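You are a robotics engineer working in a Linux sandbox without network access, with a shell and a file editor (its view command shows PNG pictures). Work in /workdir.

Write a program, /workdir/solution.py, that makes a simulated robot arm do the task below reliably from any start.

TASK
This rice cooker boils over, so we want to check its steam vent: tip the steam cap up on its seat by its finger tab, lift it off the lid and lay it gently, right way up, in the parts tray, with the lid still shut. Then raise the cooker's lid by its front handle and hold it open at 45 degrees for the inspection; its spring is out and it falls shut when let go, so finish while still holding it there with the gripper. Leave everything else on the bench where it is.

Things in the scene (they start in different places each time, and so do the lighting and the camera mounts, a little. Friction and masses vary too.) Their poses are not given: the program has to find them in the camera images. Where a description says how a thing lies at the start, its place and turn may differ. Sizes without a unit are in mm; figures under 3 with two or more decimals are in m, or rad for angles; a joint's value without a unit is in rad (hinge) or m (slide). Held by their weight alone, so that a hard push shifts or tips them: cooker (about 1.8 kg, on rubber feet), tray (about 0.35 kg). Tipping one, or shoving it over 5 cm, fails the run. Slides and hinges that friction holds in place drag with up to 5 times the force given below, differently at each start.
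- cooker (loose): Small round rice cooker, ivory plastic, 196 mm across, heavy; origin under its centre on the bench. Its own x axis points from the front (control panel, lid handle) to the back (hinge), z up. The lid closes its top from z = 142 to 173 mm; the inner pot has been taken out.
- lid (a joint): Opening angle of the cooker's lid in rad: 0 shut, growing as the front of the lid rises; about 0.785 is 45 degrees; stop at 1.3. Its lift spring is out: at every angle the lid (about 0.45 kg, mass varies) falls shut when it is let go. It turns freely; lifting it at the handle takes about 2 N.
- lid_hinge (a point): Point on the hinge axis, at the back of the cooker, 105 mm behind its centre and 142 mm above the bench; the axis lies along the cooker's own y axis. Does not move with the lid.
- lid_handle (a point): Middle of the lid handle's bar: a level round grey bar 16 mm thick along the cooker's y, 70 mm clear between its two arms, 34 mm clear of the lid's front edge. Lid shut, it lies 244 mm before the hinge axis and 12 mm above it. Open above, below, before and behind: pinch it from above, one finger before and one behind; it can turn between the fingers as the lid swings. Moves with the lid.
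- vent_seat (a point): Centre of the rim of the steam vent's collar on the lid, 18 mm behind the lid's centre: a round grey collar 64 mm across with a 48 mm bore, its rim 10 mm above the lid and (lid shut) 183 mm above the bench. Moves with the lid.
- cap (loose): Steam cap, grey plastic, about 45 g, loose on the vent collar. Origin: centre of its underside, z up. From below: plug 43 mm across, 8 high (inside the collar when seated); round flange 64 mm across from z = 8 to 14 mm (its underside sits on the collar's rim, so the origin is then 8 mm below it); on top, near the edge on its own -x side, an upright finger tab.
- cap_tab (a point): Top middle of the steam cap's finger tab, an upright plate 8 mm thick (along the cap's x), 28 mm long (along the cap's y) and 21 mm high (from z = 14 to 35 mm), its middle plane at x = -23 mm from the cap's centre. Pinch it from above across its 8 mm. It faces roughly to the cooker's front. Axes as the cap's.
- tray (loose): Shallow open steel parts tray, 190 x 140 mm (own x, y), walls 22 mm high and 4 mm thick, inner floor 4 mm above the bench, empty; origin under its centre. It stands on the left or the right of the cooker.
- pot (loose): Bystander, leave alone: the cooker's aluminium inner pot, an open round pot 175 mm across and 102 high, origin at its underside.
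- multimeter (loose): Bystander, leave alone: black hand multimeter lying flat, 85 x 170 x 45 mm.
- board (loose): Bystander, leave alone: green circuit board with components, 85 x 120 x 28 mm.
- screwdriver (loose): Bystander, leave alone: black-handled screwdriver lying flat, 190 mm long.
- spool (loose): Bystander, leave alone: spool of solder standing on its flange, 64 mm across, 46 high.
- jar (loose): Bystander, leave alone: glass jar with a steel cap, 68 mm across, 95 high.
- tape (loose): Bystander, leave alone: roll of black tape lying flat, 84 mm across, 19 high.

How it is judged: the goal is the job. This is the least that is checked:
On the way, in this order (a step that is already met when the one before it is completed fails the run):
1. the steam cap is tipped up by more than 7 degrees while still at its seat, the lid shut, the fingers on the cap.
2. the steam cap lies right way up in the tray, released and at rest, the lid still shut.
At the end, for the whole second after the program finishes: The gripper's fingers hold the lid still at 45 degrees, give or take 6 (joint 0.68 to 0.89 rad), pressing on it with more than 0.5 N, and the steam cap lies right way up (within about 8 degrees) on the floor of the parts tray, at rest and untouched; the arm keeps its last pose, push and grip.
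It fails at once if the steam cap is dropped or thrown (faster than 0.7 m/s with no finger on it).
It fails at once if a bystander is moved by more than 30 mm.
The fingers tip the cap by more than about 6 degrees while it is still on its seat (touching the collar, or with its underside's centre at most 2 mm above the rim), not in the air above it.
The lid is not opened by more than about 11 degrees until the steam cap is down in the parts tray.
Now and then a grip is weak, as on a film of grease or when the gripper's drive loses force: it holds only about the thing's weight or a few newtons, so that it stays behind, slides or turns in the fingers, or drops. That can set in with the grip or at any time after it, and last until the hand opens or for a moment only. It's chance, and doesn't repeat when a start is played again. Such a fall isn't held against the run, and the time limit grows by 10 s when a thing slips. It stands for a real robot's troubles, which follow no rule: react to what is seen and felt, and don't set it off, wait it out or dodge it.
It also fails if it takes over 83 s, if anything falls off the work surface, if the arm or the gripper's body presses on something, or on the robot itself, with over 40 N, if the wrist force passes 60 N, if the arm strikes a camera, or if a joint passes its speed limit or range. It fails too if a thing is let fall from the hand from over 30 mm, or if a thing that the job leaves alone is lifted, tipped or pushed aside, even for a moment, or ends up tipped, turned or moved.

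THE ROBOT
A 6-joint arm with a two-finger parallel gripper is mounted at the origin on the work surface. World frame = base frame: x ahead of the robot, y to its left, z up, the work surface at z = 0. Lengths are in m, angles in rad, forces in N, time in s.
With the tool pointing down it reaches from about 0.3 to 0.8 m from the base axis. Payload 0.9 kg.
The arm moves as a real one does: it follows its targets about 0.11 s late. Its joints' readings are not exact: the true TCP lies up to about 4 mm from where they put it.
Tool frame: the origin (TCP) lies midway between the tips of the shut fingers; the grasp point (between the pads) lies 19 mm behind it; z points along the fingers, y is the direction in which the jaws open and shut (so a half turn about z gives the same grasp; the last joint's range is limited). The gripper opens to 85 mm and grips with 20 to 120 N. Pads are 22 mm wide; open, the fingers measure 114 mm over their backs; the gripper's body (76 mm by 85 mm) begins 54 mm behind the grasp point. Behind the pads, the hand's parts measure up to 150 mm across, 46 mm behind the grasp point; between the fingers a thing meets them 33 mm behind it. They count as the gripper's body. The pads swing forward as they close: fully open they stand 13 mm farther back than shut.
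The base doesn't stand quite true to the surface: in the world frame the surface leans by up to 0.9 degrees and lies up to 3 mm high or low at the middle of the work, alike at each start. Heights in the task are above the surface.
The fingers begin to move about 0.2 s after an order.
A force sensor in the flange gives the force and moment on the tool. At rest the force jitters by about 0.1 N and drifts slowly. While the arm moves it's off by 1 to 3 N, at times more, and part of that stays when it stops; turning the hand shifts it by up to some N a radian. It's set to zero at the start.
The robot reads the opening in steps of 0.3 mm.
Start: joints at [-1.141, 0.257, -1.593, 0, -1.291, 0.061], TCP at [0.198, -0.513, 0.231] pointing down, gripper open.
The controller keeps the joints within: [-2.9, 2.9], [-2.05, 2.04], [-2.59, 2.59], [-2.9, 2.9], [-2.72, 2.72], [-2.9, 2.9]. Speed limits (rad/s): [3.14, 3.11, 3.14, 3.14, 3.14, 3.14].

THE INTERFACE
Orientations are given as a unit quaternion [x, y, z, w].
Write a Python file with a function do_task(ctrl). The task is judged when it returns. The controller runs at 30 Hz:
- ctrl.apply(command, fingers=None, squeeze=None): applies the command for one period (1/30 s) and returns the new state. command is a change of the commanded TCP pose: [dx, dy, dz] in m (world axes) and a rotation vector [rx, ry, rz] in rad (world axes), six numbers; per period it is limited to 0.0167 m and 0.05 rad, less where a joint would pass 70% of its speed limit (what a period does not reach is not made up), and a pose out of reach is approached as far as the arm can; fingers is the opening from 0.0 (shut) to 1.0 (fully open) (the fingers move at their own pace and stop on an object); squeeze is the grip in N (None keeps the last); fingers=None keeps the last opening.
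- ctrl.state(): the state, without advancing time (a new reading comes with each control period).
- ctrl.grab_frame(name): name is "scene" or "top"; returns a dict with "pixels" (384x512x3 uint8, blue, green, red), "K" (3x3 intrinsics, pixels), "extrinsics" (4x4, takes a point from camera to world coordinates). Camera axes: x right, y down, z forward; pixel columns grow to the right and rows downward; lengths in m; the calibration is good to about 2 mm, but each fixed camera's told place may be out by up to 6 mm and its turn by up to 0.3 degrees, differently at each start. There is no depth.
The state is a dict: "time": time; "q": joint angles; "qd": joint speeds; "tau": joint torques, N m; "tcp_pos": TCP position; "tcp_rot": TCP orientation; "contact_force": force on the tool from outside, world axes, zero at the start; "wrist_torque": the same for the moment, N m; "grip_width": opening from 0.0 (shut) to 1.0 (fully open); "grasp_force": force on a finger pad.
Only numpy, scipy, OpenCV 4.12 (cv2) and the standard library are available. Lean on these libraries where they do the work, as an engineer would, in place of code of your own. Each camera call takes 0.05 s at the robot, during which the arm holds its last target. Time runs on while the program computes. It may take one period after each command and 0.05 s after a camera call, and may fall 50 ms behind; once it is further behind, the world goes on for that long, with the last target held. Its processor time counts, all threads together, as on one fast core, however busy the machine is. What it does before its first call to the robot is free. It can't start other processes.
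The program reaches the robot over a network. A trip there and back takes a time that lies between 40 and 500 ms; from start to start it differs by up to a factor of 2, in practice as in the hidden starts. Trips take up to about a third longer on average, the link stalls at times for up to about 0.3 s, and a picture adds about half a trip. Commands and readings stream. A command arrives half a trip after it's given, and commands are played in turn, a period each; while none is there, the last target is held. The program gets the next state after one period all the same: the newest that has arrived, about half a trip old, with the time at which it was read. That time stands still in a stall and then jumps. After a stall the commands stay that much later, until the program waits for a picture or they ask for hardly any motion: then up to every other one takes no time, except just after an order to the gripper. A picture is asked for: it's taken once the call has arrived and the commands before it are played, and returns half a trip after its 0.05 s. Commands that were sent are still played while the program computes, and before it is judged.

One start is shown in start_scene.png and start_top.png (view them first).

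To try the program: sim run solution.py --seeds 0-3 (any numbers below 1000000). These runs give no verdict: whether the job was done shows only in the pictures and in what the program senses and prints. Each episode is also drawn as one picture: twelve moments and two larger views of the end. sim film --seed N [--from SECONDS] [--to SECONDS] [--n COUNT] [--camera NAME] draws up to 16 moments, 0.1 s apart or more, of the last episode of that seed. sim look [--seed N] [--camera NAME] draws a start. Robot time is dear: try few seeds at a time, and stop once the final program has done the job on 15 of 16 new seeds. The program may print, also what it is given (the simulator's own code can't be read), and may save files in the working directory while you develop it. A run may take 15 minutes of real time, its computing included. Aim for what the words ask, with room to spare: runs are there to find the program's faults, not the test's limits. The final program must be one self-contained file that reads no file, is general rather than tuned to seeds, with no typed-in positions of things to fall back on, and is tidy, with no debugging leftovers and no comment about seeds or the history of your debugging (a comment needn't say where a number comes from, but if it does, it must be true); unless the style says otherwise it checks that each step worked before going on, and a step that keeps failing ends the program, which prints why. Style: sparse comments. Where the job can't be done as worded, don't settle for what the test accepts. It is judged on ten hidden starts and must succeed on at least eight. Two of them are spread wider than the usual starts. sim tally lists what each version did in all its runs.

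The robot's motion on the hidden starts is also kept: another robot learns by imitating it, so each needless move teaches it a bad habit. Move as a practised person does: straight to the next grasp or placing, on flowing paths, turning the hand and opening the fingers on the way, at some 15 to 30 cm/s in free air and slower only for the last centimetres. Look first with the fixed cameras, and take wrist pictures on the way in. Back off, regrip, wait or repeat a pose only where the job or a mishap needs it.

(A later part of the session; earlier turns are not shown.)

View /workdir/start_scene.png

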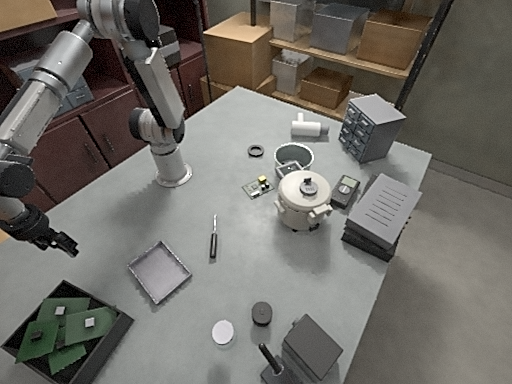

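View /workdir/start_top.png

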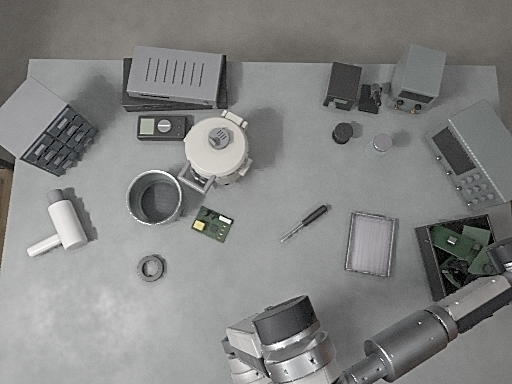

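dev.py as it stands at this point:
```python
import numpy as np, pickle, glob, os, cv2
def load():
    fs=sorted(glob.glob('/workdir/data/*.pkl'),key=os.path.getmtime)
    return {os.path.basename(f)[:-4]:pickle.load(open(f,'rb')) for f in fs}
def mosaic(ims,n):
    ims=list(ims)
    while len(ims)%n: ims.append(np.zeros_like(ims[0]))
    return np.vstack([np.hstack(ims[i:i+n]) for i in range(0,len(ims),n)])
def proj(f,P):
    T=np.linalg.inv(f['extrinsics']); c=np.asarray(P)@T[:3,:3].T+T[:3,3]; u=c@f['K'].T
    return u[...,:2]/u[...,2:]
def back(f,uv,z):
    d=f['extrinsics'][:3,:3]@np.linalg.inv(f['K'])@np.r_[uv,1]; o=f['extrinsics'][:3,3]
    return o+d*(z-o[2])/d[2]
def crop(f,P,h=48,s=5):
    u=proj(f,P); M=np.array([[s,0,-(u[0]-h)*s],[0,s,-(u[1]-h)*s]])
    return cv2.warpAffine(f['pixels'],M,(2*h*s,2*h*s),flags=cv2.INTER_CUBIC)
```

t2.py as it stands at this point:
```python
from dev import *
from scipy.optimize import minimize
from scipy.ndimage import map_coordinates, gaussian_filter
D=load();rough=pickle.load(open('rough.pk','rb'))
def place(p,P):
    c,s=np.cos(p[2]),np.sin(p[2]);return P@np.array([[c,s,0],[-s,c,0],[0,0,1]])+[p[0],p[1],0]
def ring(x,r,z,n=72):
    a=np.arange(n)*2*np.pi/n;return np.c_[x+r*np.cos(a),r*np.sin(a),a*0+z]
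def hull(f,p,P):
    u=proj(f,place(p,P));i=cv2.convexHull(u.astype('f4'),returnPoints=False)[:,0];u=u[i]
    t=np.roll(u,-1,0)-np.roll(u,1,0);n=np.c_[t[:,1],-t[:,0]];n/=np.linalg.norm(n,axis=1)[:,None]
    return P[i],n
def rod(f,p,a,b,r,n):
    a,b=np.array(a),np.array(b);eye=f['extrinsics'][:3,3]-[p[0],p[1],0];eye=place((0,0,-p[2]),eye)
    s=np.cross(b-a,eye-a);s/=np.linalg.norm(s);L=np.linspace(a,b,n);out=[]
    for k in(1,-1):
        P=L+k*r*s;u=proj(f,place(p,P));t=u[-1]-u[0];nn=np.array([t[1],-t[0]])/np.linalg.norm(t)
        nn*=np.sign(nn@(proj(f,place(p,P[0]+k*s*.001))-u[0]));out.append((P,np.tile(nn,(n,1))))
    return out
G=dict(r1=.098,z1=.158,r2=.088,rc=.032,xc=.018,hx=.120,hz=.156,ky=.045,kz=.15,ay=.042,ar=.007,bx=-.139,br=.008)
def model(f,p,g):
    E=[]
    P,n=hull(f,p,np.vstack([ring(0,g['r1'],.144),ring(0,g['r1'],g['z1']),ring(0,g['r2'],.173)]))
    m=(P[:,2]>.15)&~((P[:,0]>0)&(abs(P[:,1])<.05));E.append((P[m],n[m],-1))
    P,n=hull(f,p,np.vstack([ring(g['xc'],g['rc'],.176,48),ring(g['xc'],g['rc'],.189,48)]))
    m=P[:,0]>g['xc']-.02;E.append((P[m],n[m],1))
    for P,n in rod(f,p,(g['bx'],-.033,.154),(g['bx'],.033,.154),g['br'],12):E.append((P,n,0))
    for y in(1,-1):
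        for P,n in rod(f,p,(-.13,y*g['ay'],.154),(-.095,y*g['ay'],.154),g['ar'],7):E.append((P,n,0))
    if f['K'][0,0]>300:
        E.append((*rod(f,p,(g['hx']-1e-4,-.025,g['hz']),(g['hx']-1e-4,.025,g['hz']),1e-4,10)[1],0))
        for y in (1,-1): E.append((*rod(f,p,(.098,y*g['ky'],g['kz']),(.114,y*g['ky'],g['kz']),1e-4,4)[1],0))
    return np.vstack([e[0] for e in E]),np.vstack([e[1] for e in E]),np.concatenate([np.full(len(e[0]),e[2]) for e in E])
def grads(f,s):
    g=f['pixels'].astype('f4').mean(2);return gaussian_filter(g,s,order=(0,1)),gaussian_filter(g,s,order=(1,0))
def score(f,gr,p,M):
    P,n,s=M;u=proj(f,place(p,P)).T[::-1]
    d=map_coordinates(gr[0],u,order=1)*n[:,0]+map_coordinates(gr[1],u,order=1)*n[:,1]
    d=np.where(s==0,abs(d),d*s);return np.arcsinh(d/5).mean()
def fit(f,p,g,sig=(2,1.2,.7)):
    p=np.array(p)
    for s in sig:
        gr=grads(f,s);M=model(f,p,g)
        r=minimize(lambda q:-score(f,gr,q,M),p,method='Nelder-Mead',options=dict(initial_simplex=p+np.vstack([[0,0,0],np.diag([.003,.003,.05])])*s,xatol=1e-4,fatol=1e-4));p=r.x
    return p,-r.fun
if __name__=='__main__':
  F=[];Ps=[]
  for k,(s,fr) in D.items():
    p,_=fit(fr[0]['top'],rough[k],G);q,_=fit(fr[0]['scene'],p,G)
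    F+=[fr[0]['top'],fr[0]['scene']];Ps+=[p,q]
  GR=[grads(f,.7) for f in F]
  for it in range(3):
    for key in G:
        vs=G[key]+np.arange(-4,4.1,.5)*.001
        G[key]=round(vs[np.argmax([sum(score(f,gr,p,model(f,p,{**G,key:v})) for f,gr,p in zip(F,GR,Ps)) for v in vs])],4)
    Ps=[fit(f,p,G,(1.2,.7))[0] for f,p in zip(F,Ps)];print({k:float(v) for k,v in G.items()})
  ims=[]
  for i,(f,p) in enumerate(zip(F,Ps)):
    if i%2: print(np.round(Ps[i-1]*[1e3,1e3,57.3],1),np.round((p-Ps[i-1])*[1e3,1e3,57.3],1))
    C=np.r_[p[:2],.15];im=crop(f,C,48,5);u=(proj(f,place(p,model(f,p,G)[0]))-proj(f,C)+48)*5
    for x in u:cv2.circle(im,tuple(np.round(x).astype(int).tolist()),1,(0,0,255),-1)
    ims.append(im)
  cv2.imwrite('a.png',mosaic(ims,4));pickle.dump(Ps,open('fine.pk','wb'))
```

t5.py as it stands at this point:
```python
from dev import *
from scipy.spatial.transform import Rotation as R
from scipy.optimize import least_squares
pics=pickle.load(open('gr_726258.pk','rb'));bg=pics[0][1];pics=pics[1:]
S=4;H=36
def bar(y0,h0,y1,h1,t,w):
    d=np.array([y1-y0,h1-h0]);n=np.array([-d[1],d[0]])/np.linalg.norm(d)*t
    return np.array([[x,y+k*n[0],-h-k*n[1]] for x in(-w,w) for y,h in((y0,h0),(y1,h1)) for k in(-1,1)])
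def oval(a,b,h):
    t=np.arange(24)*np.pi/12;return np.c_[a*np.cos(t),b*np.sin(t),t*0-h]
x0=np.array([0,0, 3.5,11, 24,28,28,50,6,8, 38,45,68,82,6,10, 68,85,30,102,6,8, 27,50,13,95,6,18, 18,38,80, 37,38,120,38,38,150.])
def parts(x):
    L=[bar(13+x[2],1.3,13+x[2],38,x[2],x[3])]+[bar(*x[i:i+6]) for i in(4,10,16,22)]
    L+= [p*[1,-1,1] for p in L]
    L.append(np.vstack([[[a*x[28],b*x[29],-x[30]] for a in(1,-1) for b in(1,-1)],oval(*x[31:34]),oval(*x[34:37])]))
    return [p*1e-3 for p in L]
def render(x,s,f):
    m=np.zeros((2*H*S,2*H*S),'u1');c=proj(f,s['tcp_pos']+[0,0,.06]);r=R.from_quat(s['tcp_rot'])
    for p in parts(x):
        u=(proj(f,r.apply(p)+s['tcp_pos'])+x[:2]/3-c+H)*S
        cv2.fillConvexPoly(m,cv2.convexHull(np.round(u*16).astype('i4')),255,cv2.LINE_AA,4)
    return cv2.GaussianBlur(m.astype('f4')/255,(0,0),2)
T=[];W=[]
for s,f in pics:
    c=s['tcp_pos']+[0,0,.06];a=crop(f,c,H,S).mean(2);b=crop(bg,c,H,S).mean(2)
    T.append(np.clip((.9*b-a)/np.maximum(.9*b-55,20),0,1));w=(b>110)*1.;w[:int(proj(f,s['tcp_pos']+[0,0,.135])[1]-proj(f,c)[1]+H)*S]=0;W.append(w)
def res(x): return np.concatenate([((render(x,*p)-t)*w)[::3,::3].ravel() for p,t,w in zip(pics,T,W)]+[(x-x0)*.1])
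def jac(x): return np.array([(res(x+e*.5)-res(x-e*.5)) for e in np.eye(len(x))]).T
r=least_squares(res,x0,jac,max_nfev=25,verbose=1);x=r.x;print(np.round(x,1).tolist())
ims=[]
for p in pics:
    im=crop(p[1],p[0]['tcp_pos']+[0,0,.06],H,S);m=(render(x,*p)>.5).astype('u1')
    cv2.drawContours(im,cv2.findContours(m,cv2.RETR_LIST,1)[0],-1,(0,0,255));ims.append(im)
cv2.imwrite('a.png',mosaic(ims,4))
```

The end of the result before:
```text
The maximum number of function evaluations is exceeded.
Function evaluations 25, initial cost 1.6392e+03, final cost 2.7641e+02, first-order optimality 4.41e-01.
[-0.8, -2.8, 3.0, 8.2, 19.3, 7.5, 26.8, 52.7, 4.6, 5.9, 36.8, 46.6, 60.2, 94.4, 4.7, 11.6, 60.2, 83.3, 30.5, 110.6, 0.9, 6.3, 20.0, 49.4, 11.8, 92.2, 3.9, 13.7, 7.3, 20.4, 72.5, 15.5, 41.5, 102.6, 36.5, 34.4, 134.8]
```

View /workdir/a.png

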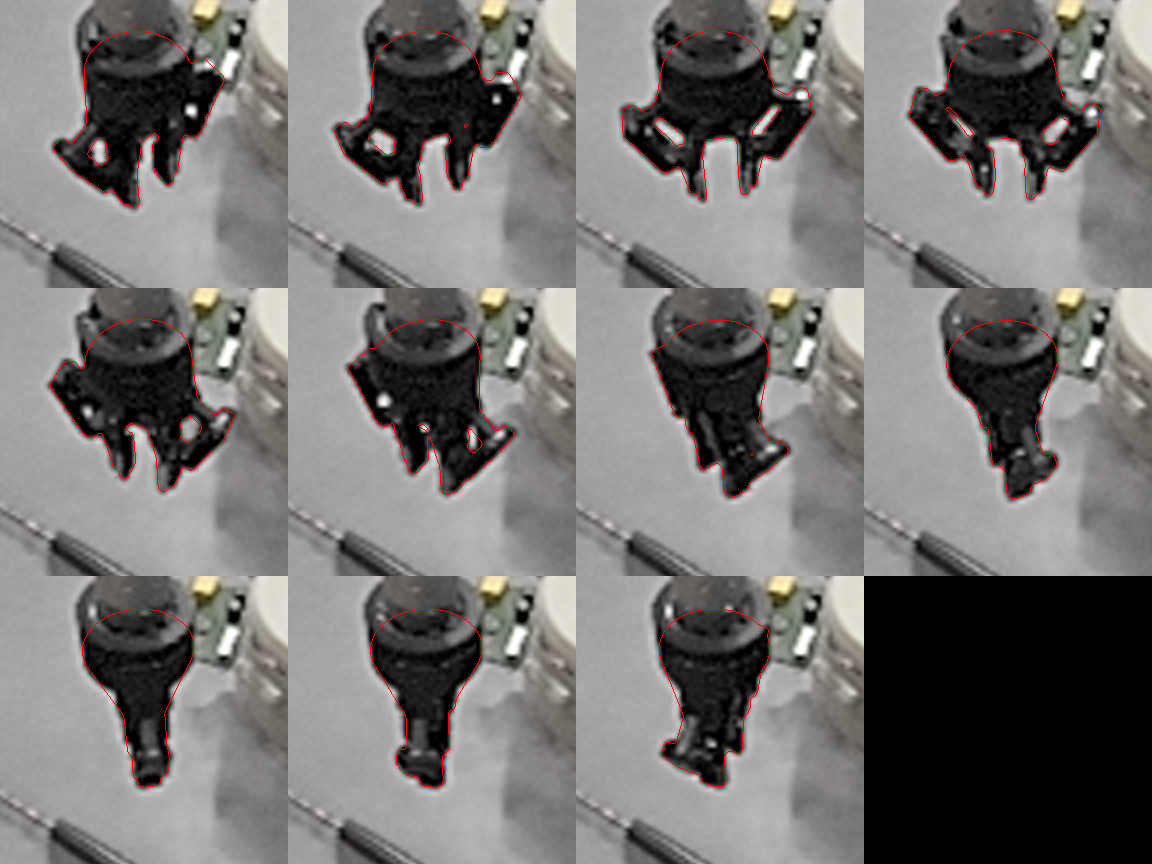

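```bash
cd /workdir; cat > ex3.py <<'E'
import numpy as np,pickle
from scipy.spatial.transform import Rotation as R
def do_task(ctrl):
    s=ctrl.state();f=ctrl.grab_frame('top')
    tag="%06d"%(int(f['extrinsics'][0,3]*1e8)%1000000)
    P=s['tcp_pos'].copy();np.set_printoptions(precision=1,suppress=True,linewidth=150)
    def go(p,T):
        nonlocal P
        n=int(T*30);d=np.array(p)-P;u=np.linspace(0,1,n+1);u=np.diff(u**3*(10-15*u+6*u*u))
        for k in u: ctrl.apply(np.r_[d*k,0,0,0],0)
        P=np.array(p)
    pts={'726258':[(.31,-.3,0),(.62,-.09,0),(.3,.06,0),(.47,.146,.173)],'442533':[(.27,-.25,0),(.55,.04,0),(.38,.33,0),(.55,-.135,.173)]}[tag]
    for j,(x,y,z) in enumerate(pts):
        go([x,y,max(.12,z+.05)],1.6);go([x,y,z+.01],.9)
        F=np.mean([ctrl.apply(np.zeros(6))['contact_force'] for i in range(12)][6:],0);L=[]
        for i in range(90):
            s=ctrl.apply([0,0,-.0003,0,0,0]);P[2]-=.0003;L.append((P[2]*1e3,s['tcp_pos'][2]*1e3,s['contact_force'][2]-F[2]))
            if L[-1][2]>3:break
        for i in range(9):s=ctrl.apply(np.zeros(6));L.append((P[2]*1e3,s['tcp_pos'][2]*1e3,s['contact_force'][2]-F[2]))
        print(x,y,z);print(np.array(L)[-20:].T)
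        go([x,y,.12 if j<2 else .23],.9)
E
sim run ex3.py --seeds 5-6
```

```text
seed 5: stopped at 16.34 s: the force at the wrist passed 60 N (16.34 s)
  peaks (forces smoothed over 0.04 s; joint_speed as a share of its limit): {'wrist_N': 61.03, 'joint_speed': 0.32}
  printed:
    0.31 -0.3 0
    [[ 0.1 -0.2 -0.5 -0.8 -1.1 -1.4 -1.7 -2.  -2.3 -2.6 -2.9 -2.9 -2.9 -2.9 -2.9 -2.9 -2.9 -2.9 -2.9 -2.9]
     [ 3.3  3.   2.7  2.5  2.1  1.8  1.6  1.2  0.9  0.6  0.4  0.4  0.4  0.3  0.3  0.3  0.3  0.3  0.2  0.2]
     [ 0.5  0.6  0.4  0.2  0.7  1.3  0.8  1.3  1.1  1.  10.5 19.8 20.6 21.  29.7 34.  38.  43.4 45.4 45. ]]
    0.62 -0.09 0
    [[-2.3 -2.6 -2.9 -3.2 -3.5 -3.8 -4.1 -4.4 -4.7 -5.  -5.3 -5.3 -5.3 -5.3 -5.3 -5.3 -5.3 -5.3 -5.3 -5.3]
     [ 1.4  1.1  0.7  0.5  0.2 -0.2 -0.3 -0.7 -1.1 -1.3 -1.4 -1.4 -1.4 -1.4 -1.4 -1.5 -1.5 -1.5 -1.5 -1.5]
     [ 0.  -0.1  0.2 -0.  -0.2 -0.3 -0.5  0.  -0.4 -0.7  9.8  9.8  9.9 11.9 12.8 15.8 19.  21.4 23.8 25.3]]
seed 6: stopped at 2.81 s: the force at the wrist passed 60 N (2.81 s)
  peaks (forces smoothed over 0.04 s; joint_speed as a share of its limit): {'wrist_N': 72.98, 'joint_speed': 0.23}
seed 5 drawn, picture: /workdir/pics/film_13_5.png
seed 6 drawn, picture: /workdir/pics/film_13_6.png
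2 run
```

```bash
cd /workdir; cat > solution.py <<'E'
"""Move a rice cooker's steam cap to the parts tray, then hold its lid open at 45 degrees."""
from collections import namedtuple

import cv2
import numpy as np
from scipy.ndimage import gaussian_filter, map_coordinates
from scipy.optimize import minimize
from scipy.spatial.transform import Rotation

DT = 1 / 30
UP = np.array([0.0, 0.0, 1.0])
STROKE = 0.085
SQUEEZE = 20.0
WRIST_RANGE = 2.7
TRAVEL_SPEED = 0.27
ATTEMPTS = 4

# Cooker frame
LID_TOP = 0.173
SEAT = np.array([0.018, 0.0, 0.175])  # origin of the seated cap
HINGE = np.array([0.105, 0.0, 0.142])
HANDLE = np.array([-0.139, 0.0, 0.154])
BAR_THICKNESS = 0.016
LID_ANGLE = np.radians(45)

# Cap frame
CAP_RADIUS = 0.032
FLANGE_TOP = 0.014
CAP_PIVOT = np.array([CAP_RADIUS, 0.0, 0.008])
TAB_GRASP = np.array([-0.023, 0.0, 0.019])
TAB_THICKNESS = 0.008
TIP_ANGLE = np.radians(13)

TRAY_HALF = np.array([0.095, 0.070])
TRAY_RIM = 0.022
TRAY_FLOOR = 0.004

TAB_OPENING = 0.026
BAR_OPENING = 0.034
PAD_DEPTH = 0.019
CLEAR_HEIGHT = 0.235

# One finger's links at TAB_OPENING, in mm: two ends (y, height), half thickness, half width.
FINGER_LINKS = [(16, 1.3, 16, 38, 3, 8.2), (19.3, 7.5, 26.8, 52.7, 4.6, 5.9),
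                (36.8, 46.6, 60.2, 94.4, 4.7, 11.6), (60.2, 83.3, 30.5, 110.6, 0.9, 6.3),
                (20, 49.4, 11.8, 92.2, 3.9, 13.7)]
# Sections of the gripper's body, in mm: half width in x and y, height.
BODY_SECTIONS = [(9, 25, 72.5), (15.5, 41.5, 102.6), (36.5, 34.4, 134.8)]


class TaskError(Exception):
    pass


class Pose(namedtuple("Pose", "pos yaw")):
    def turn(self, local):
        c, s = np.cos(self.yaw), np.sin(self.yaw)
        return np.asarray(local, float) @ np.array([[c, s, 0], [-s, c, 0], [0, 0, 1]])

    def at(self, local):
        return self.pos + self.turn(local)

    def shifted(self, offset):
        return Pose(self.pos + offset, self.yaw)


def flat(vector):
    return vector * [1, 1, 0]


def unit(vector):
    return vector / max(np.linalg.norm(vector), 1e-9)


def ease(u):
    u = np.clip(u, 0, 1)
    return u * u * (3 - 2 * u)


# ---------------------------------------------------------------- vision

class View:
    def __init__(self, frame):
        self.bgr = frame["pixels"].astype(np.float32)
        self.grey = self.bgr.mean(axis=2)
        self.K = np.asarray(frame["K"], float)
        pose = np.asarray(frame["extrinsics"], float)
        self.axes, self.eye = pose[:3, :3], pose[:3, 3]
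        self._gradients = {}

    def project(self, points):
        p = (points - self.eye) @ self.axes @ self.K.T
        return p[..., :2] / p[..., 2:]

    def locate(self, pixel, z):
        ray = self.axes @ np.linalg.solve(self.K, [*pixel, 1])
        return self.eye + ray * (z - self.eye[2]) / ray[2]

    def sample(self, image, points):
        uv = self.project(points).astype(np.float32)
        return cv2.remap(image, uv, None, cv2.INTER_CUBIC, borderMode=cv2.BORDER_REPLICATE)

    def gradients(self, blur):
        if blur not in self._gradients:
            self._gradients[blur] = [gaussian_filter(self.grey, blur, order=o) for o in ((0, 1), (1, 0))]
        return self._gradients[blur]

    def edge_score(self, pose, edges, blur):
        """Mean contrast across model edges; polarity is 1 if brighter outside, -1 if darker, 0 if unknown."""
        points, normals, polarity = edges
        rows_cols = self.project(pose.at(points)).T[::-1]
        slope = sum(map_coordinates(g, rows_cols, order=1) * n for g, n in zip(self.gradients(blur), normals.T))
        return np.arcsinh(np.where(polarity == 0, abs(slope), slope * polarity) / 5).mean()


def grid(half_x, half_y, step):
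    nx, ny = round(half_x / step), round(half_y / step)
    x, y = np.meshgrid(np.arange(-nx, nx + 1) * step, np.arange(-ny, ny + 1) * step)
    return np.dstack([x, y, np.zeros_like(x)])


def ring(radius, z, x=0.0, count=72):
    a = np.linspace(0, 2 * np.pi, count, endpoint=False)
    return np.c_[x + radius * np.cos(a), radius * np.sin(a), np.full(count, z)]


def hull_edges(view, pose, cloud, polarity, keep):
    uv = view.project(pose.at(cloud))
    order = cv2.convexHull(uv.astype(np.float32), returnPoints=False)[:, 0]
    along = np.roll(uv[order], -1, 0) - np.roll(uv[order], 1, 0)
    normals = along[:, ::-1] * [1, -1] / np.linalg.norm(along, axis=1, keepdims=True)
    kept = keep(*cloud[order].T)
    return cloud[order][kept], normals[kept], np.full(kept.sum(), polarity)


def line_edges(view, pose, a, b, count, radius=0.0):
    """Edges of a straight line, or of both flanks of a rod."""
    points = np.linspace(a, b, count)
    along = unit(np.diff(view.project(pose.at([a, b])), axis=0)[0])
    if radius:
        sight = Pose(0, -pose.yaw).turn(view.eye - pose.at(a))
        flank = radius * unit(np.cross(np.subtract(b, a), sight))
        points = np.vstack([points + flank, points - flank])
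    return points, np.tile([along[1], -along[0]], (len(points), 1)), np.zeros(len(points))


def join(parts):
    return [np.concatenate(column) for column in zip(*parts)]


def cooker_edges(view, pose):
    lid = np.vstack([ring(0.094, 0.144), ring(0.094, 0.152), ring(0.0875, LID_TOP)])
    vent = np.vstack([ring(0.033, z, SEAT[0], 48) for z in (0.176, SEAT[2] + FLANGE_TOP)])
    x, _, z = HANDLE
    parts = [hull_edges(view, pose, lid, -1, lambda x, y, z: (z > 0.15) & ((x < 0) | (abs(y) > 0.05))),
             hull_edges(view, pose, vent, 1, lambda x, y, z: x > 0),
             line_edges(view, pose, (x, -0.033, z), (x, 0.033, z), 12, 0.0077)]
    parts += [line_edges(view, pose, (-0.13, y, z), (-0.095, y, z), 7, 0.0055) for y in (-0.043, 0.043)]
    if pose.turn([1, 0, 0]) @ (view.eye - pose.pos) < 0:
        parts.append(line_edges(view, pose, (0.117, -0.025, 0.157), (0.117, 0.025, 0.157), 10))
        parts += [line_edges(view, pose, (0.098, y, 0.148), (0.114, y, 0.148), 4) for y in (-0.043, 0.043)]
    return join(parts)


def tray_edges(view, pose):
    corners = np.c_[TRAY_HALF * [(1, 1), (-1, 1), (-1, -1), (1, -1)], np.full(4, TRAY_RIM)]
    return join([line_edges(view, pose, corners[i - 1], corners[i], 24) for i in range(4)])


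def fit_edges(view, pose, model, blurs):
    z = pose.pos[2]
    p = np.r_[pose.pos[:2], pose.yaw]

    def as_pose(p):
        return Pose(np.r_[p[:2], z], p[2])

    for blur in blurs:
        edges = model(view, as_pose(p))
        simplex = p + blur * np.vstack([np.zeros(3), np.diag([0.003, 0.003, 0.05])])
        fit = minimize(lambda q: -view.edge_score(as_pose(q), edges, blur), p, method="Nelder-Mead",
                       options=dict(initial_simplex=simplex, xatol=3e-4, fatol=1e-3))
        p = fit.x
    return as_pose(p), -fit.fun


def match(view, image, centre, half, step, template, yaws):
    """Best correlation of a level pattern with the image, over place and turn."""
    area = grid(*half, step) + centre
    picture = view.sample(image, area)
    best = (-1.0, None)
    for yaw in yaws:
        pattern = template(yaw).astype(np.float32)
        _, score, _, (col, row) = cv2.minMaxLoc(cv2.matchTemplate(picture, pattern, cv2.TM_CCOEFF_NORMED))
        if score > best[0]:
            best = (score, Pose(area[row + len(pattern) // 2, col + len(pattern) // 2], yaw))
    return best


def find_cooker(top, scene):
    """The cooker's pose according to each camera."""
    step = 0.005
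    patch = grid(0.13, 0.13, step)

    def template(yaw):
        x, y, _ = Pose(0, -yaw).turn(patch).transpose(2, 0, 1)
        ivory = (np.hypot(x, y) < 0.097) | ((x > 0) & (x < 0.115) & (abs(y) < 0.04))
        return ivory & (np.hypot(x - 0.023, y) > 0.033)

    ivory = cv2.blur(top.grey + 3 * (top.bgr[..., 2] - top.bgr[..., 0]), (2, 2))
    score, rough = match(top, ivory, [0.55, 0, 0.168], (0.4, 0.55), step, template, np.radians(range(-96, 97, 8)))
    if score < 0.45:
        raise TaskError("cannot find the cooker")
    starts = [Pose(flat(rough.pos), rough.yaw + turn) for turn in (-0.15, 0, 0.15)]
    in_top, _ = max((fit_edges(top, s, cooker_edges, (2.0, 1.2, 0.7)) for s in starts), key=lambda f: f[1])
    in_scene, _ = fit_edges(scene, in_top, cooker_edges, (3.0, 2.0, 1.2, 0.7))
    return in_top, in_scene


def find_tray(top, scene, cooker):
    step = 0.004
    area = grid(0.4, 0.65, step) + [0.5, 0, TRAY_RIM]
    slopes = []
    for view in (top, scene):
        picture = view.sample(view.grey, area)
        slopes.append([cv2.Sobel(picture, cv2.CV_32F, *order, ksize=1) for order in ((1, 0), (0, 1))])
    reach = np.linalg.norm(area[..., :2], axis=2)
    apart = np.linalg.norm(area[..., :2] - cooker.pos[:2], axis=2)
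    allowed = (reach > 0.25) & (reach < 0.85) & (apart > 0.15) & (apart < 0.6)
    size = area.shape[1::-1]
    side = int(np.hypot(*size))
    a, b = np.round((TRAY_HALF - 0.002) / step).astype(int)

    best = (-np.inf, None)
    for degrees in range(0, 180, 4):
        c, s = np.cos(np.radians(degrees)), np.sin(np.radians(degrees))
        warp = cv2.getRotationMatrix2D((size[0] / 2, size[1] / 2), degrees, 1)
        warp[:, 2] += (side - np.array(size)) / 2
        total = 0
        for (gx, gy), slack in zip(slopes, (1, 5)):
            u, v = np.tanh(abs(c * gx + s * gy) / 25), np.tanh(abs(c * gy - s * gx) / 25)
            u, v = (cv2.warpAffine(g, warp, (side, side)) for g in (u, v))
            ends = cv2.blur(u - 0.5 * v, (3, 2 * b - 5))
            flanks = cv2.blur(v - 0.5 * u, (2 * a - 5, 3))
            sides = [np.roll(ends, a, 1), np.roll(ends, -a, 1), np.roll(flanks, b, 0), np.roll(flanks, -b, 0)]
            clutter = cv2.blur(np.maximum(u, v), (2 * a - 13, 2 * b - 13))
            score = sum(sides) / 4 + np.minimum.reduce(sides) - clutter
            total = total + cv2.dilate(score, np.ones((slack, slack)))
        total = cv2.warpAffine(total, warp, size, flags=cv2.WARP_INVERSE_MAP)
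        _, score, _, (col, row) = cv2.minMaxLoc(total, allowed.astype(np.uint8))
        if score > best[0]:
            best = (score, Pose(flat(area[row, col]), np.radians(degrees)))
    print(f"tray score {best[0]:.2f}")
    if best[0] < 0.3:
        raise TaskError("cannot find the tray")
    return best[1]


def match_slots(view, centre, radius, yaws, step):
    """Find the cap, with its origin near centre, by the four slots in its flange."""
    middle = np.array([0.014, 0, FLANGE_TOP])
    patch = grid(0.018, 0.018, step)

    def template(yaw):
        x, y, _ = Pose(0, -yaw).turn(patch).transpose(2, 0, 1)
        slots = sum(np.exp(-0.5 * ((y - c) / 0.0016) ** 2) for c in (-0.012, -0.004, 0.004, 0.012))
        pattern = -slots * np.clip((0.0105 - abs(x)) / 0.003, 0, 1)
        return pattern - gaussian_filter(pattern, 0.004 / step)

    detail = np.clip(view.grey - gaussian_filter(view.grey, 1.3), -25, 8)
    half = radius + 0.034
    score, slots = match(view, detail, centre + FLANGE_TOP * UP, (half, half), step, template, yaws)
    return score, Pose(slots.at(-middle), slots.yaw)


def find_seated_cap(top, cooker):
    yaws = cooker.yaw + np.radians(range(-60, 61, 2))
    score, cap = match_slots(top, cooker.at(SEAT), 0.002, yaws, 0.0007)
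    print(f"cap score {score:.2f}", (cap.pos - cooker.at(SEAT)).round(4))
    if score < 0.3:
        raise TaskError("cannot see the steam cap on its seat")
    return cap


def gripper_solids():
    solids = []
    for y0, h0, y1, h1, thick, wide in FINGER_LINKS:
        ny, nh = thick * unit(np.array([h0 - h1, y1 - y0]))
        link = np.array([(x, y + k * ny, -h - k * nh)
                         for x in (-wide, wide) for y, h in ((y0, h0), (y1, h1)) for k in (-1, 1)])
        solids += [link, link * [1, -1, 1]]
    solids.append(np.vstack([ring(1, -h, count=24) * [a, b, 1] for a, b, h in BODY_SECTIONS]))
    return [solid / 1000 for solid in solids]


def gripper_pixel_offset(view, state):
    """How far the gripper appears from where the joints and the calibration put it, or None if unclear."""
    zoom, half, search = 4, 36, 6
    tcp, rotation = np.asarray(state["tcp_pos"]), Rotation.from_quat(state["tcp_rot"])
    corner = view.project(tcp + 0.05 * UP) - half
    size = 2 * half * zoom
    mask = np.zeros((size, size), np.uint8)
    for solid in gripper_solids():
        uv = (view.project(tcp + rotation.apply(solid)) - corner) * zoom
        cv2.fillConvexPoly(mask, cv2.convexHull(np.round(uv * 16).astype(np.int32)), 255, cv2.LINE_AA, 4)
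    mask = cv2.GaussianBlur(1 - mask.astype(np.float32) / 255, (0, 0), 2)
    first_row = max(int((view.project(tcp + 0.12 * UP) - corner)[1] * zoom), 0)
    warp = zoom * np.c_[np.eye(2), search - corner]
    picture = cv2.warpAffine(view.grey, warp, (size + 2 * search * zoom,) * 2, flags=cv2.INTER_CUBIC)
    picture = np.clip(picture, 40, 140)
    model, seen = (np.dstack(np.gradient(image))[first_row:] for image in (mask, picture))
    _, score, _, peak = cv2.minMaxLoc(cv2.matchTemplate(seen, model, cv2.TM_CCORR_NORMED))
    offset = np.array(peak) / zoom - search
    print(f"hand score {score:.2f}", offset)
    return offset if score > 0.25 and abs(offset).max() < search else None


# ---------------------------------------------------------------- motion

def rounded_path(points, cuts):
    """Dense polyline through points, each corner cut by its (before, after) lengths."""
    path = [points[0]]
    t = np.linspace(0, 1, 30)[:, None]
    for a, b, c, (before, after) in zip(points, points[1:], points[2:], cuts):
        entry = b + unit(a - b) * min(before, np.linalg.norm(path[-1] - b))
        leave = b + unit(c - b) * min(after, np.linalg.norm(c - b))
        path.extend((1 - t) ** 2 * entry + 2 * t * (1 - t) * b + t ** 2 * leave)
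    return np.array(path + [points[-1]])


def progress(duration, rise, fall):
    """Share of the way covered after each period, with smooth ramps of the speed."""
    t = np.arange(0.5, np.ceil(duration / DT)) * DT
    speed = ease(t / rise) * ease((t[-1] + DT / 2 - t) / fall)
    return np.cumsum(speed) / speed.sum()


class Arm:
    """Keeps the commanded pose: a position, the heading of the jaws' axis, and a lean from the vertical."""

    def __init__(self, ctrl):
        self.ctrl = ctrl
        self.state = ctrl.state()
        self.pos = np.array(self.state["tcp_pos"], float)
        self.rotation = Rotation.from_quat(self.state["tcp_rot"])
        jaws = self.rotation.apply([0, -1, 0])
        self.heading = np.arctan2(jaws[1], jaws[0])
        self.wrist_zero = self.state["q"][5] + self.heading - np.arctan2(self.pos[1], self.pos[0])
        self.lean = np.zeros(3)
        self.opening = STROKE
        self.forces = [np.zeros(3)]

    @property
    def tcp(self):
        return np.asarray(self.state["tcp_pos"])

    @property
    def width(self):
        return self.state["grip_width"] * STROKE

    def force(self, count=3):
        return np.mean(self.forces[-count:], axis=0)

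    def holds(self, thickness):
        return self.width > thickness / 2

    def look(self, camera):
        view = View(self.ctrl.grab_frame(camera))
        self.state = self.ctrl.state()
        return view

    def heading_for(self, yaw, *places):
        """The nearest heading along yaw that keeps the last joint in range at these places."""
        def cost(heading):
            wrist = max(abs(self.wrist_zero + np.arctan2(p[1], p[0]) - heading) for p in places)
            return abs(heading - self.heading) + 100 * max(wrist - WRIST_RANGE, 0)
        return min(yaw + np.pi * np.arange(-3, 4), key=cost)

    def step(self, pos=None):
        pos = self.pos if pos is None else pos
        rotation = Rotation.from_rotvec(self.lean) * Rotation.from_euler("xz", [np.pi, self.heading - np.pi / 2])
        command = np.r_[pos - self.pos, (rotation * self.rotation.inv()).as_rotvec()]
        self.state = self.ctrl.apply(command, fingers=self.opening / STROKE, squeeze=SQUEEZE)
        self.pos, self.rotation = pos, rotation
        self.forces.append(np.asarray(self.state["contact_force"]))

    def wait(self, seconds, until=lambda: False):
        for _ in range(round(seconds / DT)):
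            if until():
                return True
            self.step()
        return until()

    def move(self, points, cuts=(), heading=None, speed=TRAVEL_SPEED, rise=0.45, fall=0.6, keep_going=lambda: True):
        """Follow a path, turning and righting the hand on the way. Brakes and returns False if told to stop."""
        path = rounded_path([self.pos, *points], cuts)
        way = np.r_[0, np.cumsum(np.linalg.norm(np.diff(path, axis=0), axis=1))]
        first_heading, first_lean = self.heading, self.lean
        turn = 0 if heading is None else heading - first_heading
        cruise = max(way[-1] / speed, abs(turn) / 0.7)
        margin = min(0.025 / max(way[-1], 1e-6), 0.15)
        share, brake = 0.0, 1.0
        for advance in np.diff(progress(cruise + (rise + fall) / 2, rise, fall), prepend=0):
            if brake < 1 or not keep_going():
                brake -= 0.125
                if brake <= 0:
                    break
            share += brake * advance
            turned = ease((share - margin) / (1 - 2 * margin))
            self.heading, self.lean = first_heading + turned * turn, (1 - turned) * first_lean
            self.step(np.array([np.interp(share * way[-1], way, axis) for axis in path.T]))
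        return brake == 1

    def hop(self, goal, heading, height, **options):
        """Up, across at the given height and down to the goal, in one sweep."""
        height = max(height, goal[2])
        across = np.linalg.norm(flat(goal - self.pos))
        climb, drop = max(height - self.pos[2], 0), height - goal[2]
        corners = [self.pos + climb * UP, goal + drop * UP]
        cuts = [(0.65 * climb, 0.45 * across), (0.45 * across, 0.65 * drop)]
        return self.move([*corners, goal], cuts, heading, **options)

    def pinch(self, thickness):
        """Close on a part, giving way to it sideways. True if it is between the pads."""
        rest = self.force(5)
        self.opening = 0.0
        widths = []
        for _ in range(60):
            push = flat(self.force(2) - rest)
            excess = max(np.linalg.norm(push) - 2.5, 0)
            self.step(self.pos + unit(push) * min(excess * 0.0004, 0.006) * DT)
            widths.append(self.width)
            closed = self.width < thickness + 0.005 and len(widths) > 3 and np.ptp(widths[-3:]) < 0.0004
            if closed and excess < 1.5:
                break
        return abs(self.width - thickness) < 0.004

    def release(self, opening):
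        self.opening = opening
        self.wait(1.0, until=lambda: self.width > opening - 0.012)

    def feel_down(self, depth):
        """Creep down until something bears the hand. The command never leads the arm far, which bounds the force."""
        rest, bottom = self.force(4)[2], self.pos[2] - depth
        while self.pos[2] > bottom:
            if self.force(1)[2] - rest > 3:
                self.step(np.r_[self.pos[:2], max(self.pos[2], self.tcp[2] - 0.0008)])
                return True
            lead = self.tcp[2] - self.pos[2]
            self.step(self.pos - UP * np.clip((0.0034 - lead) * 0.3, 0.00003, 0.0004))
        return False


# ---------------------------------------------------------------- task

class Job:
    def __init__(self, ctrl):
        self.arm = Arm(ctrl)
        self.top, self.scene = self.arm.look("top"), self.arm.look("scene")
        self.cooker_in_top, self.cooker_in_scene = find_cooker(self.top, self.scene)
        in_top, in_scene = self.cooker_in_top, self.cooker_in_scene
        print("cooker", in_top, in_scene)
        self.top_error = (in_scene.pos - in_top.pos) / 2
        self.tray = find_tray(self.top, self.scene, in_top)
        self.cap = find_seated_cap(self.top, in_top)
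        self.cooker = Pose(in_top.pos + self.top_error, 0.7 * in_top.yaw + 0.3 * in_scene.yaw)

    def calibrate_on_gripper(self):
        """Refer the cooker's place to the gripper, as both appear in the scene camera."""
        view = self.arm.look("scene")
        offset = gripper_pixel_offset(view, self.arm.state)
        if offset is not None:
            vent = SEAT + FLANGE_TOP * UP
            seen = view.locate(view.project(self.cooker_in_scene.at(vent)) - offset, vent[2])
            self.top_error = flat(seen - self.cooker_in_top.at(vent))
            self.cooker = Pose(flat(seen - self.cooker.turn(vent)), self.cooker.yaw)
        print("top error", self.top_error.round(4))

    def grip_cap(self):
        arm = self.arm
        seat = Pose(self.cooker.at(SEAT), self.cap.yaw)
        tab = seat.at(TAB_GRASP)
        arm.opening = TAB_OPENING
        arm.hop(tab + 0.038 * UP, arm.heading_for(seat.yaw, tab), CLEAR_HEIGHT + 0.015)
        arm.wait(0.1)
        self.calibrate_on_gripper()
        seat = Pose(self.cooker.at(SEAT), self.cap.yaw)
        arm.move([seat.at(TAB_GRASP)], speed=0.1, rise=0.25, fall=0.45)
        arm.wait(0.1)
        return arm.pinch(TAB_THICKNESS)

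    def tip_cap(self):
        """Roll the cap up about the far edge of its flange."""
        arm = self.arm
        lever = Pose(0, self.cap.yaw).turn(TAB_GRASP - CAP_PIVOT)
        axis = Pose(0, self.cap.yaw).turn([0, 1, 0])
        pivot = arm.pos - lever
        for share in progress(0.8, 0.35, 0.35):
            arm.lean = share * TIP_ANGLE * axis
            arm.step(pivot + Rotation.from_rotvec(arm.lean).apply(lever))
        return abs(arm.width - TAB_THICKNESS) < 0.003

    def lay_cap_in_tray(self):
        arm = self.arm
        tray = self.tray.shifted(self.top_error)
        away = tray.pos - self.cooker.pos
        spot = tray.pos + unit(away) * np.clip(0.26 - np.linalg.norm(away), 0, 0.015) + TRAY_FLOOR * UP
        heading = arm.heading_for(arm.heading, spot)
        if heading != arm.heading:
            heading = arm.heading_for(self.cooker.yaw, spot)
        goal = Pose(spot, self.cap.yaw + heading - arm.heading).at(TAB_GRASP)
        height = max(CLEAR_HEIGHT + 0.01, arm.pos[2])
        if not arm.hop(goal + 0.005 * UP, heading, height, fall=0.9, keep_going=lambda: arm.holds(TAB_THICKNESS)):
            return False
        touched = arm.feel_down(0.015)
        print("touch", touched, arm.tcp[2] - goal[2], arm.width)
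        arm.release(BAR_OPENING)
        return touched

    def grip_handle(self):
        arm = self.arm
        goal = self.cooker.at(HANDLE) - PAD_DEPTH * UP
        arm.opening = BAR_OPENING
        arm.hop(goal, arm.heading_for(self.cooker.yaw, goal, self.cooker.pos), CLEAR_HEIGHT - 0.01, fall=0.9)
        arm.wait(0.15)
        return arm.pinch(BAR_THICKNESS)

    def raise_lid(self):
        """Carry the bar along its arc with the hand upright, giving way along the lid."""
        arm = self.arm
        lever, axis = self.cooker.turn(HANDLE - HINGE), self.cooker.turn([0, 1, 0])
        pivot = arm.pos - lever
        for share in np.r_[progress(2.0, 0.6, 0.7), np.ones(15)]:
            if not arm.holds(BAR_THICKNESS):
                return False
            spoke = Rotation.from_rotvec(share * LID_ANGLE * axis).apply(lever)
            arm.step(pivot + spoke)
        return arm.holds(BAR_THICKNESS)

    def run(self):
        for name in ("grip_cap", "tip_cap", "lay_cap_in_tray", "grip_handle", "raise_lid"):
            print(name, self.arm.state["time"], getattr(self, name)(), self.arm.width)


def do_task(ctrl):
    try:
        Job(ctrl).run()
    except TaskError as error:
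        print(f"Stopped: {error}.")
E
cat > t6.py <<'E'
from dev import *
import solution as S,time
cv2.setNumThreads(1)
ims=[]
for k,(s,fr) in load().items():
    top,sc=S.View(fr[0]['top']),S.View(fr[0]['scene']);t=[time.process_time()]
    a,b=S.find_cooker(top,sc);t.append(time.process_time());tr=S.find_tray(top,sc,a);t.append(time.process_time());c=S.find_seated_cap(top,a);t.append(time.process_time())
    print(k,a.pos.round(4),np.degrees([a.yaw,b.yaw-a.yaw,c.yaw-a.yaw]).round(1),(b.pos-a.pos).round(4),tr.pos.round(3),np.diff(t).round(2))
    im=fr[0]['top']['pixels'].copy()
    for u in top.project(tr.at(S.tray_edges(top,tr)[0])): im[int(u[1]+.5),int(u[0]+.5)]=(0,0,255)
    ims.append(im[50:330])
cv2.imwrite('a.png',mosaic(ims,3))
for s,f in pickle.load(open('gr_726258.pk','rb'))[1:]: S.gripper_pixel_offset(S.View(f),s)
E
python3 t6.py
```

View /workdir/a.png

```text
tray score 2.19
cap score 0.81 [-0.0002 -0.0006  0.    ]
729554 [0.5801 0.0405 0.    ] [44.   1.2 -4. ] [ 0.009 -0.011  0.   ] [0.376 0.312 0.   ] [0.13 0.5  0.05]
tray score 2.12
cap score 0.81 [-0.0016  0.0011  0.    ]
174509 [ 0.6048 -0.1173  0.    ] [-17.2   2.1 -18. ] [-0.0005  0.0024  0.    ] [ 0.548 -0.384  0.   ] [0.13 0.53 0.05]
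tray score 1.79
cap score 0.77 [-0.0017  0.0028  0.    ]
871687 [ 0.5771 -0.106   0.    ] [-47.2   3.1 -24. ] [-0.0108  0.0034  0.    ] [ 0.376 -0.272  0.   ] [0.13 0.54 0.05]
tray score 1.94
cap score 0.79 [-0.0025  0.0018  0.    ]
483377 [ 0.562  -0.1419  0.    ] [-44.5   1.   16. ] [-0.0109  0.0001  0.    ] [ 0.428 -0.316  0.   ] [0.11 0.44 0.05]
tray score 1.85
cap score 0.78 [0.0005 0.0029 0.    ]
834634 [ 0.578  -0.0613  0.    ] [-41.2  -0.6 -18. ] [0.0014 0.0039 0.    ] [0.5  0.24 0.  ] [0.12 0.49 0.05]
tray score 2.07
cap score 0.79 [-0.0007  0.0017  0.    ]
442533 [ 0.5964 -0.1422  0.    ] [ -8.7   1.  -10. ] [0.0019 0.0032 0.    ] [ 0.376 -0.296  0.   ] [0.12 0.5  0.06]
tray score 1.65
cap score 0.76 [-0.0019  0.      0.    ]
411628 [ 0.5753 -0.0262  0.    ] [-9.6  2.2 18. ] [0.0017 0.0008 0.    ] [0.448 0.42  0.   ] [0.13 0.51 0.05]
tray score 1.90
cap score 0.81 [-0.0017  0.0013  0.    ]
726258 [0.5172 0.1463 0.    ] [-20.1  -2.4 -24. ] [ 0.0005 -0.0052  0.    ] [ 0.524 -0.328  0.   ] [0.13 0.56 0.05]
hand score 0.61 [-0.5 -1. ]
hand score 0.61 [-0.25 -1.  ]
hand score 0.57 [-0.25 -1.  ]
hand score 0.56 [-0.25 -1.  ]
hand score 0.58 [-0.25 -1.  ]
hand score 0.54 [-0.25 -1.25]
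hand score 0.55 [-0.25 -1.25]
hand score 0.56 [-0.25 -1.  ]
hand score 0.47 [-0.25 -1.  ]
hand score 0.55 [-0.25 -1.  ]
hand score 0.52 [-0.25 -1.25]
```

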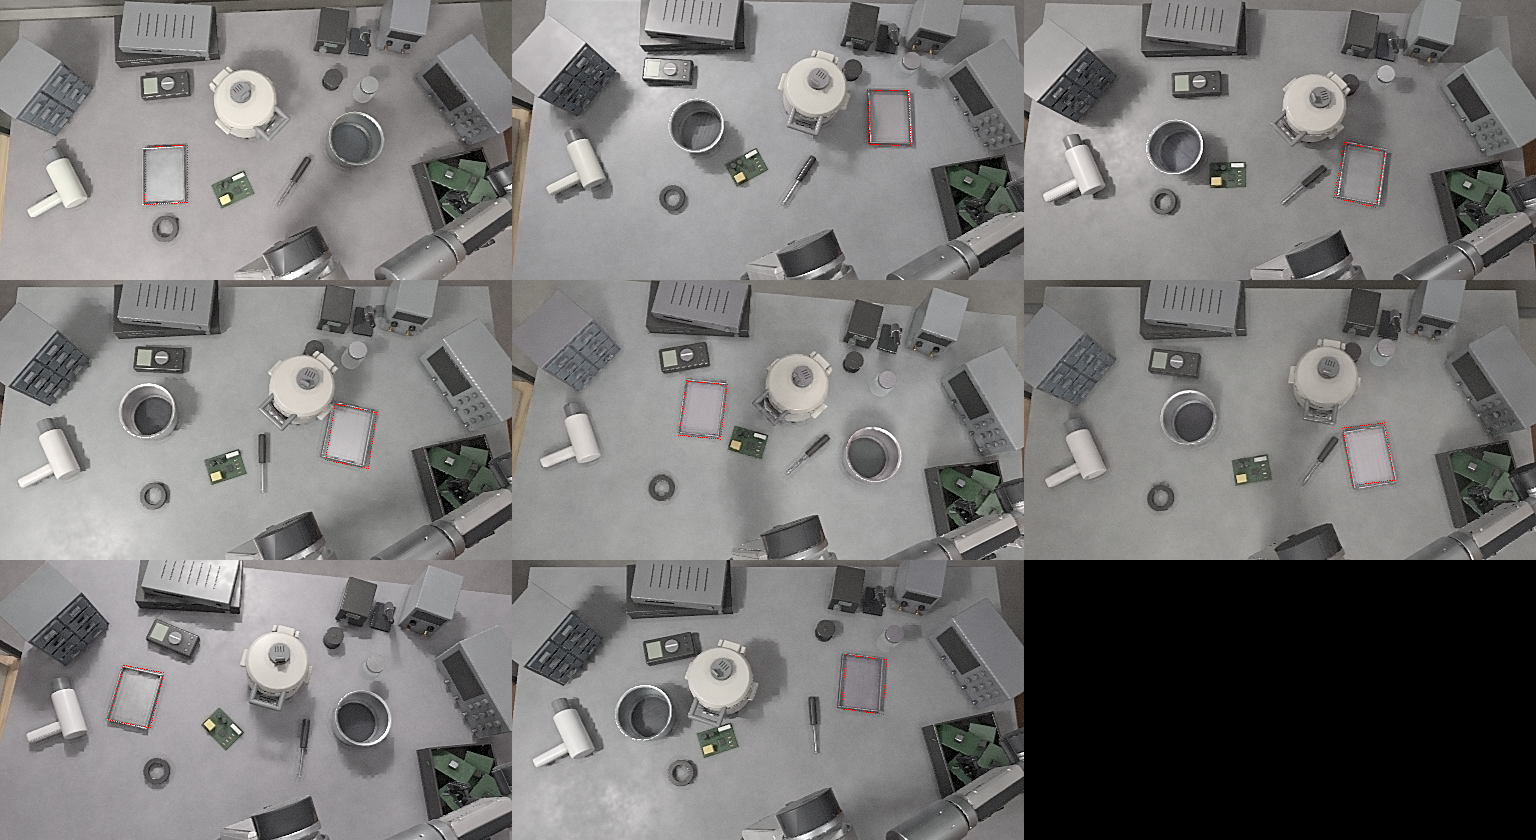

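```bash
cd /workdir; python3 - <<'E'
s=open('solution.py').read()
a=s.index("def fit_edges");b=s.index("def match(")
s=s[:a]+'''def fit_edges(view, pose, model, blur):
    z = pose.pos[2]
    edges = model(view, pose)
    start = np.r_[pose.pos[:2], pose.yaw]
    simplex = start + blur * np.vstack([np.zeros(3), np.diag([0.002, 0.002, 0.02])])
    fit = minimize(lambda p: -view.edge_score(Pose(np.r_[p[:2], z], p[2]), edges, blur), start,
                   method="Nelder-Mead", options=dict(initial_simplex=simplex, xatol=3e-4, fatol=1e-3))
    return -fit.fun, Pose(np.r_[fit.x[:2], z], fit.x[2])


def fit_cooker(view, pose):
    for blur, turns in ((3.0, [0]), (1.6, [-0.2, -0.1, 0, 0.1, 0.2]), (0.8, [-0.06, -0.03, 0, 0.03, 0.06])):
        vent = flat(pose.at(SEAT))
        starts = [Pose(flat(Pose(vent, pose.yaw + turn).at(-SEAT)), pose.yaw + turn) for turn in turns]
        _, pose = max((fit_edges(view, start, cooker_edges, blur) for start in starts), key=lambda fit: fit[0])
    return pose


'''+s[b:]
a=s.index("    starts = [Pose(flat(rough.pos)");b=s.index("def find_tray")
s=s[:a]+'''    in_top = fit_cooker(top, Pose(flat(rough.pos), rough.yaw))
    return in_top, fit_cooker(scene, in_top)


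'''+s[b:]
s=s.replace("np.array([0.014, 0, FLANGE_TOP])","np.array([0.013, 0, FLANGE_TOP])")
open('solution.py','w').write(s)
E
cat > t7.py <<'E'
from dev import *
import solution as S,time
S.print=lambda *a:0
for k,(s,fr) in load().items():
  for f in fr:
    top,sc=S.View(f['top']),S.View(f['scene']);t=time.process_time()
    a,b=S.find_cooker(top,sc);t=time.process_time()-t;c=S.find_seated_cap(top,a)
    print(k,a.at(S.SEAT)[:2].round(4),np.degrees([a.yaw,b.yaw-a.yaw,c.yaw-a.yaw]).round(1),(b.at(S.SEAT)-a.at(S.SEAT))[:2].round(4),(c.pos-a.at(S.SEAT))[:2].round(4),round(t,2))
E
python3 t7.py
cat > logrun.py <<'E'
import sys,pickle;sys.path.insert(0,'/workdir')
import numpy as np, solution as S
class W:
    def __init__(s,c): s.c=c;s.log=[];s.pics=[];s.P=np.array(c.state()['tcp_pos'])
    def state(s): return s.c.state()
    def apply(s,cmd,fingers=None,squeeze=None):
        st=s.c.apply(cmd,fingers=fingers,squeeze=squeeze);s.P=s.P+cmd[:3];f=sys._getframe(1);n=[]
        while f and f.f_code.co_name!='do_task': n.append(f.f_code.co_name);f=f.f_back
        s.log.append((s.P,st,fingers,'/'.join(n[::-1][1:-1])));return st
    def grab_frame(s,n):
        f=s.c.grab_frame(n);s.pics.append((n,f,s.c.state()));return f
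def do_task(ctrl):
    w=W(ctrl)
    try: S.do_task(w)
    finally:
        tag="%06d"%(int(w.pics[0][1]['extrinsics'][0,3]*1e8)%1000000);print('tag',tag)
        pickle.dump((w.log,w.pics),open(f'/workdir/logs/{tag}.pk','wb'))
E
cat > show.py <<'E'
import sys,pickle,numpy as np
np.set_printoptions(precision=1,suppress=True,linewidth=170,sign=' ')
log,pics=pickle.load(open(f'/workdir/logs/{sys.argv[1]}.pk','rb'));a,b,k=float(sys.argv[2]),float(sys.argv[3]),int(sys.argv[4])
for P,s,g,n in [l for l in log if a<=l[1]['time']<=b][::k]:
    print('%.2f'%s['time'],P*1e3,(s['tcp_pos']-P)*1e3,'F',s['contact_force'],'w %.1f gf %.1f'%(s['grip_width']*85,s['grasp_force']),n)
E
mkdir -p logs; sim run logrun.py --seeds 0
```

```text
729554 [0.593 0.053] [44.   1.3 -4. ] [ 0.0072 -0.013 ] [0.0005 0.    ] 0.16
729554 [0.5929 0.053 ] [44.   1.2 -4. ] [ 0.0072 -0.013 ] [0.0005 0.    ] 0.15
174509 [ 0.6219 -0.1226] [-17.2   2.2 -18. ] [-0.0001  0.003 ] [-0.0008  0.0005] 0.14
174509 [ 0.6219 -0.1226] [-17.3   2.2 -18. ] [-0.0001  0.0029] [-0.0008  0.0005] 0.13
871687 [ 0.5882 -0.12  ] [-44.2   0.2 -26. ] [-0.0089  0.0048] [-0.0009  0.0031] 0.14
871687 [ 0.5882 -0.12  ] [-44.3   0.2 -26. ] [-0.0088  0.0047] [-0.0009  0.0031] 0.14
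483377 [ 0.5748 -0.1545] [-44.6   0.7  16. ] [-0.0106  0.0001] [-0.0016  0.0013] 0.15
483377 [ 0.5748 -0.1544] [-44.6   0.7  16. ] [-0.0105  0.0001] [-0.0016  0.0013] 0.14
834634 [ 0.5915 -0.0731] [-41.2  -0.6 -18. ] [0.0013 0.0034] [0.001  0.0021] 0.14
834634 [ 0.5913 -0.073 ] [-41.3  -0.6 -18. ] [0.0016 0.0033] [0.0011 0.0021] 0.14
442533 [ 0.6142 -0.145 ] [ -8.7   0.9 -10. ] [0.002  0.0035] [0.0003 0.0014] 0.15
442533 [ 0.6142 -0.1449] [ -8.6   0.8 -10. ] [0.002  0.0033] [-0.0004  0.0014] 0.15
411628 [ 0.5929 -0.0293] [-9.6 -2.9 18. ] [0.0008 0.0011] [-0.001   0.0002] 0.16
411628 [ 0.5929 -0.0293] [-9.5 -3.  18. ] [0.0009 0.0011] [-0.001   0.0002] 0.16
726258 [0.5341 0.14  ] [-20.1   1.7 -24. ] [ 0.0021 -0.0063] [-0.0009  0.0007] 0.16
726258 [0.5341 0.1401] [-20.1   1.8 -24. ] [ 0.0023 -0.0062] [-0.0009  0.0006] 0.17
seed 0: ran (18.07 s, 0.75 s of it while the program computed)
  peaks (forces smoothed over 0.04 s; joint_speed as a share of its limit): {'wrist_N': 21.79, 'joint_speed': 0.38}
  printed:
    cooker Pose(pos=array([ 0.56200586, -0.14178387, -0.        ]), yaw=np.float64(-0.7773153536483677)) Pose(pos=array([ 0.5512953 , -0.14182309, -0.        ]), yaw=np.float64(-0.7651067220858643))
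    tray score 1.93
    cap score 0.79 [-0.0016  0.0013  0.    ]
    hand score 0.44 [-1.   -2.75]
    top error [-0.0022 -0.0058 -0.    ]
    grip_cap 0.3833 True 0.007375292740046838
    tip_cap 6.5583 True 0.007375292740046838
    touch True 0.001044852238472973 0.007375292740046838
    lay_cap_in_tray 7.3583 True 0.024395199063231853
    grip_handle 11.0 True 0.015034250585480094
    raise_lid 14.1583 True 0.015034250585480094
    tag 483377
seed 0 drawn, picture: /workdir/pics/film_14_0.png
1 run
```

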